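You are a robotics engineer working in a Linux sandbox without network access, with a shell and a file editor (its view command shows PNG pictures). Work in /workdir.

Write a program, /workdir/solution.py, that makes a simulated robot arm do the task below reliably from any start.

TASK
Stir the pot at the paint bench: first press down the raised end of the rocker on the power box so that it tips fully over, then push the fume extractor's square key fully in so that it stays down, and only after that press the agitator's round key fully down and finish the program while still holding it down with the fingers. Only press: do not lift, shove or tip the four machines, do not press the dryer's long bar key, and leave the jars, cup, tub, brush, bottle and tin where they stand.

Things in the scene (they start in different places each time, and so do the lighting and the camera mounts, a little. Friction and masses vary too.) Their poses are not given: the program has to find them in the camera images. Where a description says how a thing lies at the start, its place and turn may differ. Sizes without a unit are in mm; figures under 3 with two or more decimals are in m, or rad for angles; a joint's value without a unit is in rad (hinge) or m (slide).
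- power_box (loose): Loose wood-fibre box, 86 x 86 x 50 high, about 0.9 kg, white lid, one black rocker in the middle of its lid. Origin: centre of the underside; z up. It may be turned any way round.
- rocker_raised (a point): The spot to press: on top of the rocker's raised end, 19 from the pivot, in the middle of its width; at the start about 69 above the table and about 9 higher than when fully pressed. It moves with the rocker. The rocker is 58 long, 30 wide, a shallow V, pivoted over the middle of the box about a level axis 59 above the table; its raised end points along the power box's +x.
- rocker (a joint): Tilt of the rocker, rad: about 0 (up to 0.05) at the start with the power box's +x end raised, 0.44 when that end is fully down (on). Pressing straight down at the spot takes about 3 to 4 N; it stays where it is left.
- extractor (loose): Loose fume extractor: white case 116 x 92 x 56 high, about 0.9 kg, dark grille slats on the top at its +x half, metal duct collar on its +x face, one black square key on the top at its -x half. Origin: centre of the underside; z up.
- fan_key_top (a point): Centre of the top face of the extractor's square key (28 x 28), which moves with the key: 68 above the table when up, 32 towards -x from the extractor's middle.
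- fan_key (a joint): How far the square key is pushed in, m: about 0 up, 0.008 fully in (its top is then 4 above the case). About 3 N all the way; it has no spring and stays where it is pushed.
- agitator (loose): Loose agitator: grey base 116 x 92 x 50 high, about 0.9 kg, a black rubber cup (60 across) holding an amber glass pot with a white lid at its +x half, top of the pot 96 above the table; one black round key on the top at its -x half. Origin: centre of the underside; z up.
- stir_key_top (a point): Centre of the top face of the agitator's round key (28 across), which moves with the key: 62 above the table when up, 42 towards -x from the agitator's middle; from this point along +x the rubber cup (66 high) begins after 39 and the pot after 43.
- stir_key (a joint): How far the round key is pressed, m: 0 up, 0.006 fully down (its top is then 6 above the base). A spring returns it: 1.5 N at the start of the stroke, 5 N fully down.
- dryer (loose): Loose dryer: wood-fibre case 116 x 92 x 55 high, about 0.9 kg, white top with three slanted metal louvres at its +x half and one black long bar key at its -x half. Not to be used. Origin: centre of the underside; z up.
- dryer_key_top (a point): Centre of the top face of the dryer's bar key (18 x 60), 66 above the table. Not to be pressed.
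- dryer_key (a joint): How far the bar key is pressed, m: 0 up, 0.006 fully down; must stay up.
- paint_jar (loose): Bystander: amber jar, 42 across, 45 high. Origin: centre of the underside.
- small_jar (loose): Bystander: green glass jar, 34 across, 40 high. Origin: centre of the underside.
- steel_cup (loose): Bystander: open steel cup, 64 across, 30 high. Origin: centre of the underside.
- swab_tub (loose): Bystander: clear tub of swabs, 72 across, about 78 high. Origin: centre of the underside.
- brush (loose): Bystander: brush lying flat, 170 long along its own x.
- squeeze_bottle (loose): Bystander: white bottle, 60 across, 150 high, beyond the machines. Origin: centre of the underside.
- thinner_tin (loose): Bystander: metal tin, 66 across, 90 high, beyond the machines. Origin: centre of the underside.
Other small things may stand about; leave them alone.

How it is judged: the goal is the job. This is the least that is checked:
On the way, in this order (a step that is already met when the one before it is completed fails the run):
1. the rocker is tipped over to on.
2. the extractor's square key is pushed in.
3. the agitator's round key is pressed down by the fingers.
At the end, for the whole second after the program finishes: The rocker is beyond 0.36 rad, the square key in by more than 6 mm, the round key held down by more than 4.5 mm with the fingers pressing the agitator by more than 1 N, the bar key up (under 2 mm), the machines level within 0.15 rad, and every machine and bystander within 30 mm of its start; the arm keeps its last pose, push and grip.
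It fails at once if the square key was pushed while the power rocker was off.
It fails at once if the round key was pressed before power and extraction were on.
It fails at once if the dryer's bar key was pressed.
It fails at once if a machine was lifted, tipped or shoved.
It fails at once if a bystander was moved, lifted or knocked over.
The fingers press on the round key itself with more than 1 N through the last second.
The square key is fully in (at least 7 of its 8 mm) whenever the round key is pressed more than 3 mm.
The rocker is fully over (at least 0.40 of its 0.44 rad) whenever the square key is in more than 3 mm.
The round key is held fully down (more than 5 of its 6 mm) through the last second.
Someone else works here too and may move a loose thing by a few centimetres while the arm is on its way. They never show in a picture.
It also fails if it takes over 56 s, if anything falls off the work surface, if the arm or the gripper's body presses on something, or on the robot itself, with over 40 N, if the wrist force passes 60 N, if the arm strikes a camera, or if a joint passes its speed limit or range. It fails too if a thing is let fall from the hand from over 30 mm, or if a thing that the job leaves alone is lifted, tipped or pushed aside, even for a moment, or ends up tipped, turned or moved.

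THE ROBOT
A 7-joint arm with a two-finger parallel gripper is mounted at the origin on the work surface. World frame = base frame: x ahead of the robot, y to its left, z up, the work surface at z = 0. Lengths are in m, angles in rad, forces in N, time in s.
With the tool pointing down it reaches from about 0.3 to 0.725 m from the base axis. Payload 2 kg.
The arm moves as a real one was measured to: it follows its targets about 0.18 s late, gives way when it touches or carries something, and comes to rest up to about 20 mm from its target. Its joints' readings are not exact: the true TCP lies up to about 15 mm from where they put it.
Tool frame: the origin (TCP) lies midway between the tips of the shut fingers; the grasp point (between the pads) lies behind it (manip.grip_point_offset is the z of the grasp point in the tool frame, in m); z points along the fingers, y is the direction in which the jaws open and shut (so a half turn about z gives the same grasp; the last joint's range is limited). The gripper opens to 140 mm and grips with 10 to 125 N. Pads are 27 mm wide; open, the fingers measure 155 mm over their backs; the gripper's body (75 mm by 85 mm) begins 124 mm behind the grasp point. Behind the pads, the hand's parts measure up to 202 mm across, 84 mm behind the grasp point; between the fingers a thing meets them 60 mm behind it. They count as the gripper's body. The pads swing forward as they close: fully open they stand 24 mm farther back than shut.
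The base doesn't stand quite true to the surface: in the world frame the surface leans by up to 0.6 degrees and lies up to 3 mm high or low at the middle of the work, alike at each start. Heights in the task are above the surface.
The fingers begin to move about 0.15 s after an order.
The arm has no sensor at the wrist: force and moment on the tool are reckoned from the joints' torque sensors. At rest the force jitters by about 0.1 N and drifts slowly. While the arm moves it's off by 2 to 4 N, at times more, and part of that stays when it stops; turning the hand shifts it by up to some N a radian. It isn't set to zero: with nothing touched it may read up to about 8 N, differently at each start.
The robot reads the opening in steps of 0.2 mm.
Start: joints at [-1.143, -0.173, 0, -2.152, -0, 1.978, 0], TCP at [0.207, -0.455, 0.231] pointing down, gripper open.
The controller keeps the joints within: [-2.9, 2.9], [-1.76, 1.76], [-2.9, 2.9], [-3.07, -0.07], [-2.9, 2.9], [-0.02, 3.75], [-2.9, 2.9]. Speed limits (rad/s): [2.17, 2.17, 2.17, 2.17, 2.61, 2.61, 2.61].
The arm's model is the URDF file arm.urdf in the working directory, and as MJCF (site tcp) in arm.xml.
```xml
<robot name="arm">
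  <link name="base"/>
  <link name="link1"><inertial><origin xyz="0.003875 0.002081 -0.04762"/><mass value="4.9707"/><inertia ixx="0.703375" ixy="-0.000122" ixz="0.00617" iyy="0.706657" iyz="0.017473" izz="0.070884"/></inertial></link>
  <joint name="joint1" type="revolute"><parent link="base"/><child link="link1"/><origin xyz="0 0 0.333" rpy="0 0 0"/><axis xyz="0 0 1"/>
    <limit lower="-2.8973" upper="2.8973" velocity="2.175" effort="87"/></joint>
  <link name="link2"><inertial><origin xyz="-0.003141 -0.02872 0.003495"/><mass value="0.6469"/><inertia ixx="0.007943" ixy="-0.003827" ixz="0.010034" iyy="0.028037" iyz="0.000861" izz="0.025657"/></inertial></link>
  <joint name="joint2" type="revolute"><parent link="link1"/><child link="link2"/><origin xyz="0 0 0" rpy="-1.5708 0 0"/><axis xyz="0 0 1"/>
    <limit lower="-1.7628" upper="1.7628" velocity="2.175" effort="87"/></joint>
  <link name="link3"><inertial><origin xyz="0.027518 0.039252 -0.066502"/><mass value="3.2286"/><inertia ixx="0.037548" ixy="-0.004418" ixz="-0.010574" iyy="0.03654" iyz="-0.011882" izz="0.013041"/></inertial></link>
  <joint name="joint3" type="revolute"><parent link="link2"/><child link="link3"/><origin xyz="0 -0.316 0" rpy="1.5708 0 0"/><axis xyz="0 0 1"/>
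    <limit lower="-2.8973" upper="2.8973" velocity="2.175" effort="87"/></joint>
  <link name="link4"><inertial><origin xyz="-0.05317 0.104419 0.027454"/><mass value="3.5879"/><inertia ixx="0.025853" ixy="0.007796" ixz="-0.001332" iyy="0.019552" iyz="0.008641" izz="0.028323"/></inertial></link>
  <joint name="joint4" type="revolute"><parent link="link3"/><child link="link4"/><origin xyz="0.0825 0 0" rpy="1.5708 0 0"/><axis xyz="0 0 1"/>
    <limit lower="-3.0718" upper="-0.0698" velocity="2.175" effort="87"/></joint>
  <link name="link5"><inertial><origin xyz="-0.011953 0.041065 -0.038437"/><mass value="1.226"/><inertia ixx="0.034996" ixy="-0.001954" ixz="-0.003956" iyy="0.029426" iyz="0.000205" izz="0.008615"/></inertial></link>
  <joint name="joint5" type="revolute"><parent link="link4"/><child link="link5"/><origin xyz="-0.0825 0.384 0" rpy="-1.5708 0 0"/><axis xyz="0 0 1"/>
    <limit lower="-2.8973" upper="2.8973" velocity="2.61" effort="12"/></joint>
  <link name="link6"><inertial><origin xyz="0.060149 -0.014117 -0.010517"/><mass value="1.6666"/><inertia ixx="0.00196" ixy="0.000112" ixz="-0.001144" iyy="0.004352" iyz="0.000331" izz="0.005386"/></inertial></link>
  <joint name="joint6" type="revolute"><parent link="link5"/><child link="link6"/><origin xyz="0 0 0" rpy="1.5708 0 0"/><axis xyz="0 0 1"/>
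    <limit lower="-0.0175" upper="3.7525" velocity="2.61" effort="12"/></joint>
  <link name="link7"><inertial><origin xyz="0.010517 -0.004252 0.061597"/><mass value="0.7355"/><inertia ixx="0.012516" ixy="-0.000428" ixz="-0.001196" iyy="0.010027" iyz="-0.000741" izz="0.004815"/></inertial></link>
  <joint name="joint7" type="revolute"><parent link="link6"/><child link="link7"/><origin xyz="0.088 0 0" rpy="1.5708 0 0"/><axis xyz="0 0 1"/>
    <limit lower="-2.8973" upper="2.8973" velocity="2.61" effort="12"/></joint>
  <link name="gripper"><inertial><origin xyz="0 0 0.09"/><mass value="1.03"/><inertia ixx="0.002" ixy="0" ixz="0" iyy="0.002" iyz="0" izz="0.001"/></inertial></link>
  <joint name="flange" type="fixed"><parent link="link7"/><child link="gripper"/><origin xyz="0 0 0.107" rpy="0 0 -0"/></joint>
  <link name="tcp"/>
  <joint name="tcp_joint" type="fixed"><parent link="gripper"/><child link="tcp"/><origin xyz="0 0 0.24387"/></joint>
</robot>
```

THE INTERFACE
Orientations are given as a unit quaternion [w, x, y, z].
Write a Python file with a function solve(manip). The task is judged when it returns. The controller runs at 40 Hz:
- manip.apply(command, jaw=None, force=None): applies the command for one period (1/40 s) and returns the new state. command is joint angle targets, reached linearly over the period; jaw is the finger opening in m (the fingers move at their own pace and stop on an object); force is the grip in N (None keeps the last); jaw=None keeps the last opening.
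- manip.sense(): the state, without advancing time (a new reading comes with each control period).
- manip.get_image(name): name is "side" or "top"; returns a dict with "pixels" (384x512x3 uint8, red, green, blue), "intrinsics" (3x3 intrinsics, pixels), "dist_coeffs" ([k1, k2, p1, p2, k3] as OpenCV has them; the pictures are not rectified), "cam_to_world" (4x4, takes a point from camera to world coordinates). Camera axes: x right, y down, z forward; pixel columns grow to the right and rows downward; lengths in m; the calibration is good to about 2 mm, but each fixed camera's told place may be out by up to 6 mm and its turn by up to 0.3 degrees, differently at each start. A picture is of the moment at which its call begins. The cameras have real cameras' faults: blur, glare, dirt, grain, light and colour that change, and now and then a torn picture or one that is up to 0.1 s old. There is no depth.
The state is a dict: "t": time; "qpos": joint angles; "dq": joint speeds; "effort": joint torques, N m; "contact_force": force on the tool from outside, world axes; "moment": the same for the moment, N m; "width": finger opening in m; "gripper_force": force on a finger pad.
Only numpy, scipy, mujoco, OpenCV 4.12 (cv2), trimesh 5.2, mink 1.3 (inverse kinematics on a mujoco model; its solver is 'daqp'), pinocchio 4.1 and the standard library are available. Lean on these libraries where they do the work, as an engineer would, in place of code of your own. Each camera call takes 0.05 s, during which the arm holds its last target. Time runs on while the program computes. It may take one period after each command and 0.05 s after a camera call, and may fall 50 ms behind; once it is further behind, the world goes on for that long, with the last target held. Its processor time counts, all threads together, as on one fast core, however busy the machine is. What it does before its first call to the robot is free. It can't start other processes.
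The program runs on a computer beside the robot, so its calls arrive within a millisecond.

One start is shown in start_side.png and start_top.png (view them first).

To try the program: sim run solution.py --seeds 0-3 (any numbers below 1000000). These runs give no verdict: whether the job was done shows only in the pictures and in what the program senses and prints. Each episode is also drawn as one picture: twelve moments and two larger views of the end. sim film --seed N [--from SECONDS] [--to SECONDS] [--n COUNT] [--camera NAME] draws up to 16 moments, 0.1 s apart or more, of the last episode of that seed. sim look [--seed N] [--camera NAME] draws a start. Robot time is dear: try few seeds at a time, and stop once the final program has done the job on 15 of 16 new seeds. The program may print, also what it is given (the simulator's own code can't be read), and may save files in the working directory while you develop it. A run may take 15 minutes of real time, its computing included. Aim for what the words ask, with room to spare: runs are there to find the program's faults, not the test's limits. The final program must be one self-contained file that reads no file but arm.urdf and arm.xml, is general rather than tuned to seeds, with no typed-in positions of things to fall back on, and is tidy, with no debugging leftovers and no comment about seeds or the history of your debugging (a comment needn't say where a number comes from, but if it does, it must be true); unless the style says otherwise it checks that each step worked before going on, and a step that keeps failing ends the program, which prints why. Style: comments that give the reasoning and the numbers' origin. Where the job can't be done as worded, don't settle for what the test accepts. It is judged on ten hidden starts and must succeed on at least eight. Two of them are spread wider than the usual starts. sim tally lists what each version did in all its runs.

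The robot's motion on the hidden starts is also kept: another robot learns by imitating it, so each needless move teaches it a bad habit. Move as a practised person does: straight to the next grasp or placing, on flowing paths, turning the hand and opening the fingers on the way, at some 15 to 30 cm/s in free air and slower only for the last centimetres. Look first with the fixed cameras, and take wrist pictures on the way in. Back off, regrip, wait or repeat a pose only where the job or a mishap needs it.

View /workdir/start_side.png

View /workdir/start_top.png

```bash
cd /workdir; ls -la; cat arm.xml; sim --help; nproc; python -V
```

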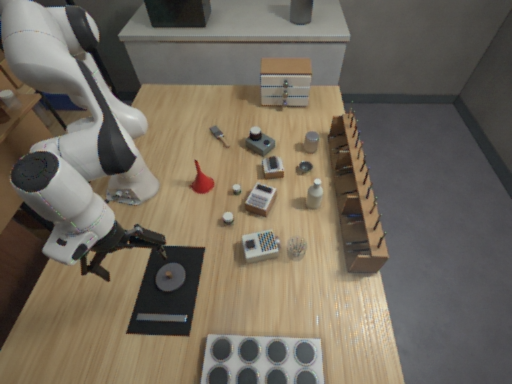

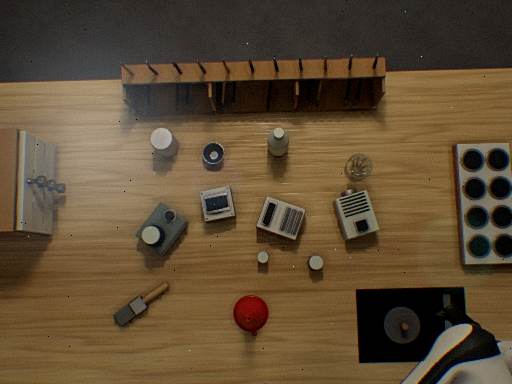

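```text
total 580
drwxr-xr-x  3 agent agent   4096 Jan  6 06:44 .
drwxr-xr-x 23 root  root    4096 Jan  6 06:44 ..
-rw-r--r--  1 agent agent   3564 Jan  1  1970 arm.urdf
-rw-r--r--  1 agent agent   2537 Jan  1  1970 arm.xml
drwxr-xr-x  2 agent agent   4096 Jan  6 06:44 pics
-rw-r--r--  1 agent agent 246714 Jan  1  1970 start_side.png
-rw-r--r--  1 agent agent 322199 Jan  1  1970 start_top.png
<mujoco model="arm">
  <compiler angle="radian" eulerseq="XYZ"/>
  <worldbody>
    <body name="link1" pos="0 0 0.333" euler="0 0 0">
      <joint name="joint1" axis="0 0 1" range="-2.8973 2.8973" armature="0.0347"/>
      <inertial pos="0.003875 0.002081 -0.04762" mass="4.9707" fullinertia="0.703375 0.706657 0.070884 -0.000122 0.00617 0.017473"/>
      <body name="link2" pos="0 0 0" euler="-1.5708 0 0">
        <joint name="joint2" axis="0 0 1" range="-1.7628 1.7628" armature="0.0878"/>
        <inertial pos="-0.003141 -0.02872 0.003495" mass="0.6469" fullinertia="0.007943 0.028037 0.025657 -0.003827 0.010034 0.000861"/>
        <body name="link3" pos="0 -0.316 0" euler="1.5708 0 0">
          <joint name="joint3" axis="0 0 1" range="-2.8973 2.8973" armature="0.0958"/>
          <inertial pos="0.027518 0.039252 -0.066502" mass="3.2286" fullinertia="0.037548 0.03654 0.013041 -0.004418 -0.010574 -0.011882"/>
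          <body name="link4" pos="0.0825 0 0" euler="1.5708 0 0">
            <joint name="joint4" axis="0 0 1" range="-3.0718 -0.0698" armature="0.032"/>
            <inertial pos="-0.05317 0.104419 0.027454" mass="3.5879" fullinertia="0.025853 0.019552 0.028323 0.007796 -0.001332 0.008641"/>
            <body name="link5" pos="-0.0825 0.384 0" euler="-1.5708 0 0">
              <joint name="joint5" axis="0 0 1" range="-2.8973 2.8973" armature="0.0621"/>
              <inertial pos="-0.011953 0.041065 -0.038437" mass="1.226" fullinertia="0.034996 0.029426 0.008615 -0.001954 -0.003956 0.000205"/>
              <body name="link6" pos="0 0 0" euler="1.5708 0 0">
                <joint name="joint6" axis="0 0 1" range="-0.0175 3.7525" armature="0.0664"/>
                <inertial pos="0.060149 -0.014117 -0.010517" mass="1.6666" fullinertia="0.00196 0.004352 0.005386 0.000112 -0.001144 0.000331"/>
                <body name="link7" pos="0.088 0 0" euler="1.5708 0 0">
                  <joint name="joint7" axis="0 0 1" range="-2.8973 2.8973" armature="0.021"/>
                  <inertial pos="0.010517 -0.004252 0.061597" mass="0.7355" fullinertia="0.012516 0.010027 0.004815 -0.000428 -0.001196 -0.000741"/>
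                  <body name="gripper" pos="0 0 0.107" euler="0 0 -0">
                    <inertial pos="0 0 0.090" mass="1.03" diaginertia="0.002 0.002 0.001"/>
                    <site name="tcp" pos="0 0 0.24387"/>
                  </body>
                </body>
              </body>
            </body>
          </body>
        </body>
      </body>
    </body>
  </worldbody>
</mujoco>usage: sim [-h] {run,look,film,tally} ...

positional arguments:
  {run,look,film,tally}

options:
  -h, --help            show this help message and exit
4
Python 3.13.15
```

```bash
cd /workdir; sim run --help; sim look --help; sim film --help; sim tally --help; ls pics; python -c "
import cv2
for n in ['side','top']:
    im=cv2.imread(f'start_{n}.png'); print(im.shape)
    c=im[110:290,170:350] if n=='side' else im[110:300,120:400]
    cv2.imwrite(f'/tmp/{n}_z.png',cv2.resize(c,None,fx=5,fy=5,interpolation=cv2.INTER_CUBIC))
"; pip list 2>/dev/null
```

View /tmp/top_z.png

View /tmp/side_z.png

```text
usage: sim run [-h] [--seeds SEEDS] [--film] program

positional arguments:
  program

options:
  -h, --help     show this help message and exit
  --seeds SEEDS
  --film
usage: sim look [-h] [--seed SEED] [--camera CAMERA]

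options:
  -h, --help       show this help message and exit
  --seed SEED
  --camera CAMERA
usage: sim film [-h] [--seed SEED] [--from START] [--to STOP] [--n N]
                [--camera CAMERA]

options:
  -h, --help       show this help message and exit
  --seed SEED
  --from START
  --to STOP
  --n N
  --camera CAMERA
usage: sim tally [-h] [program]

positional arguments:
  program

options:
  -h, --help  show this help message and exit
(384, 512, 3)
(384, 512, 3)
```

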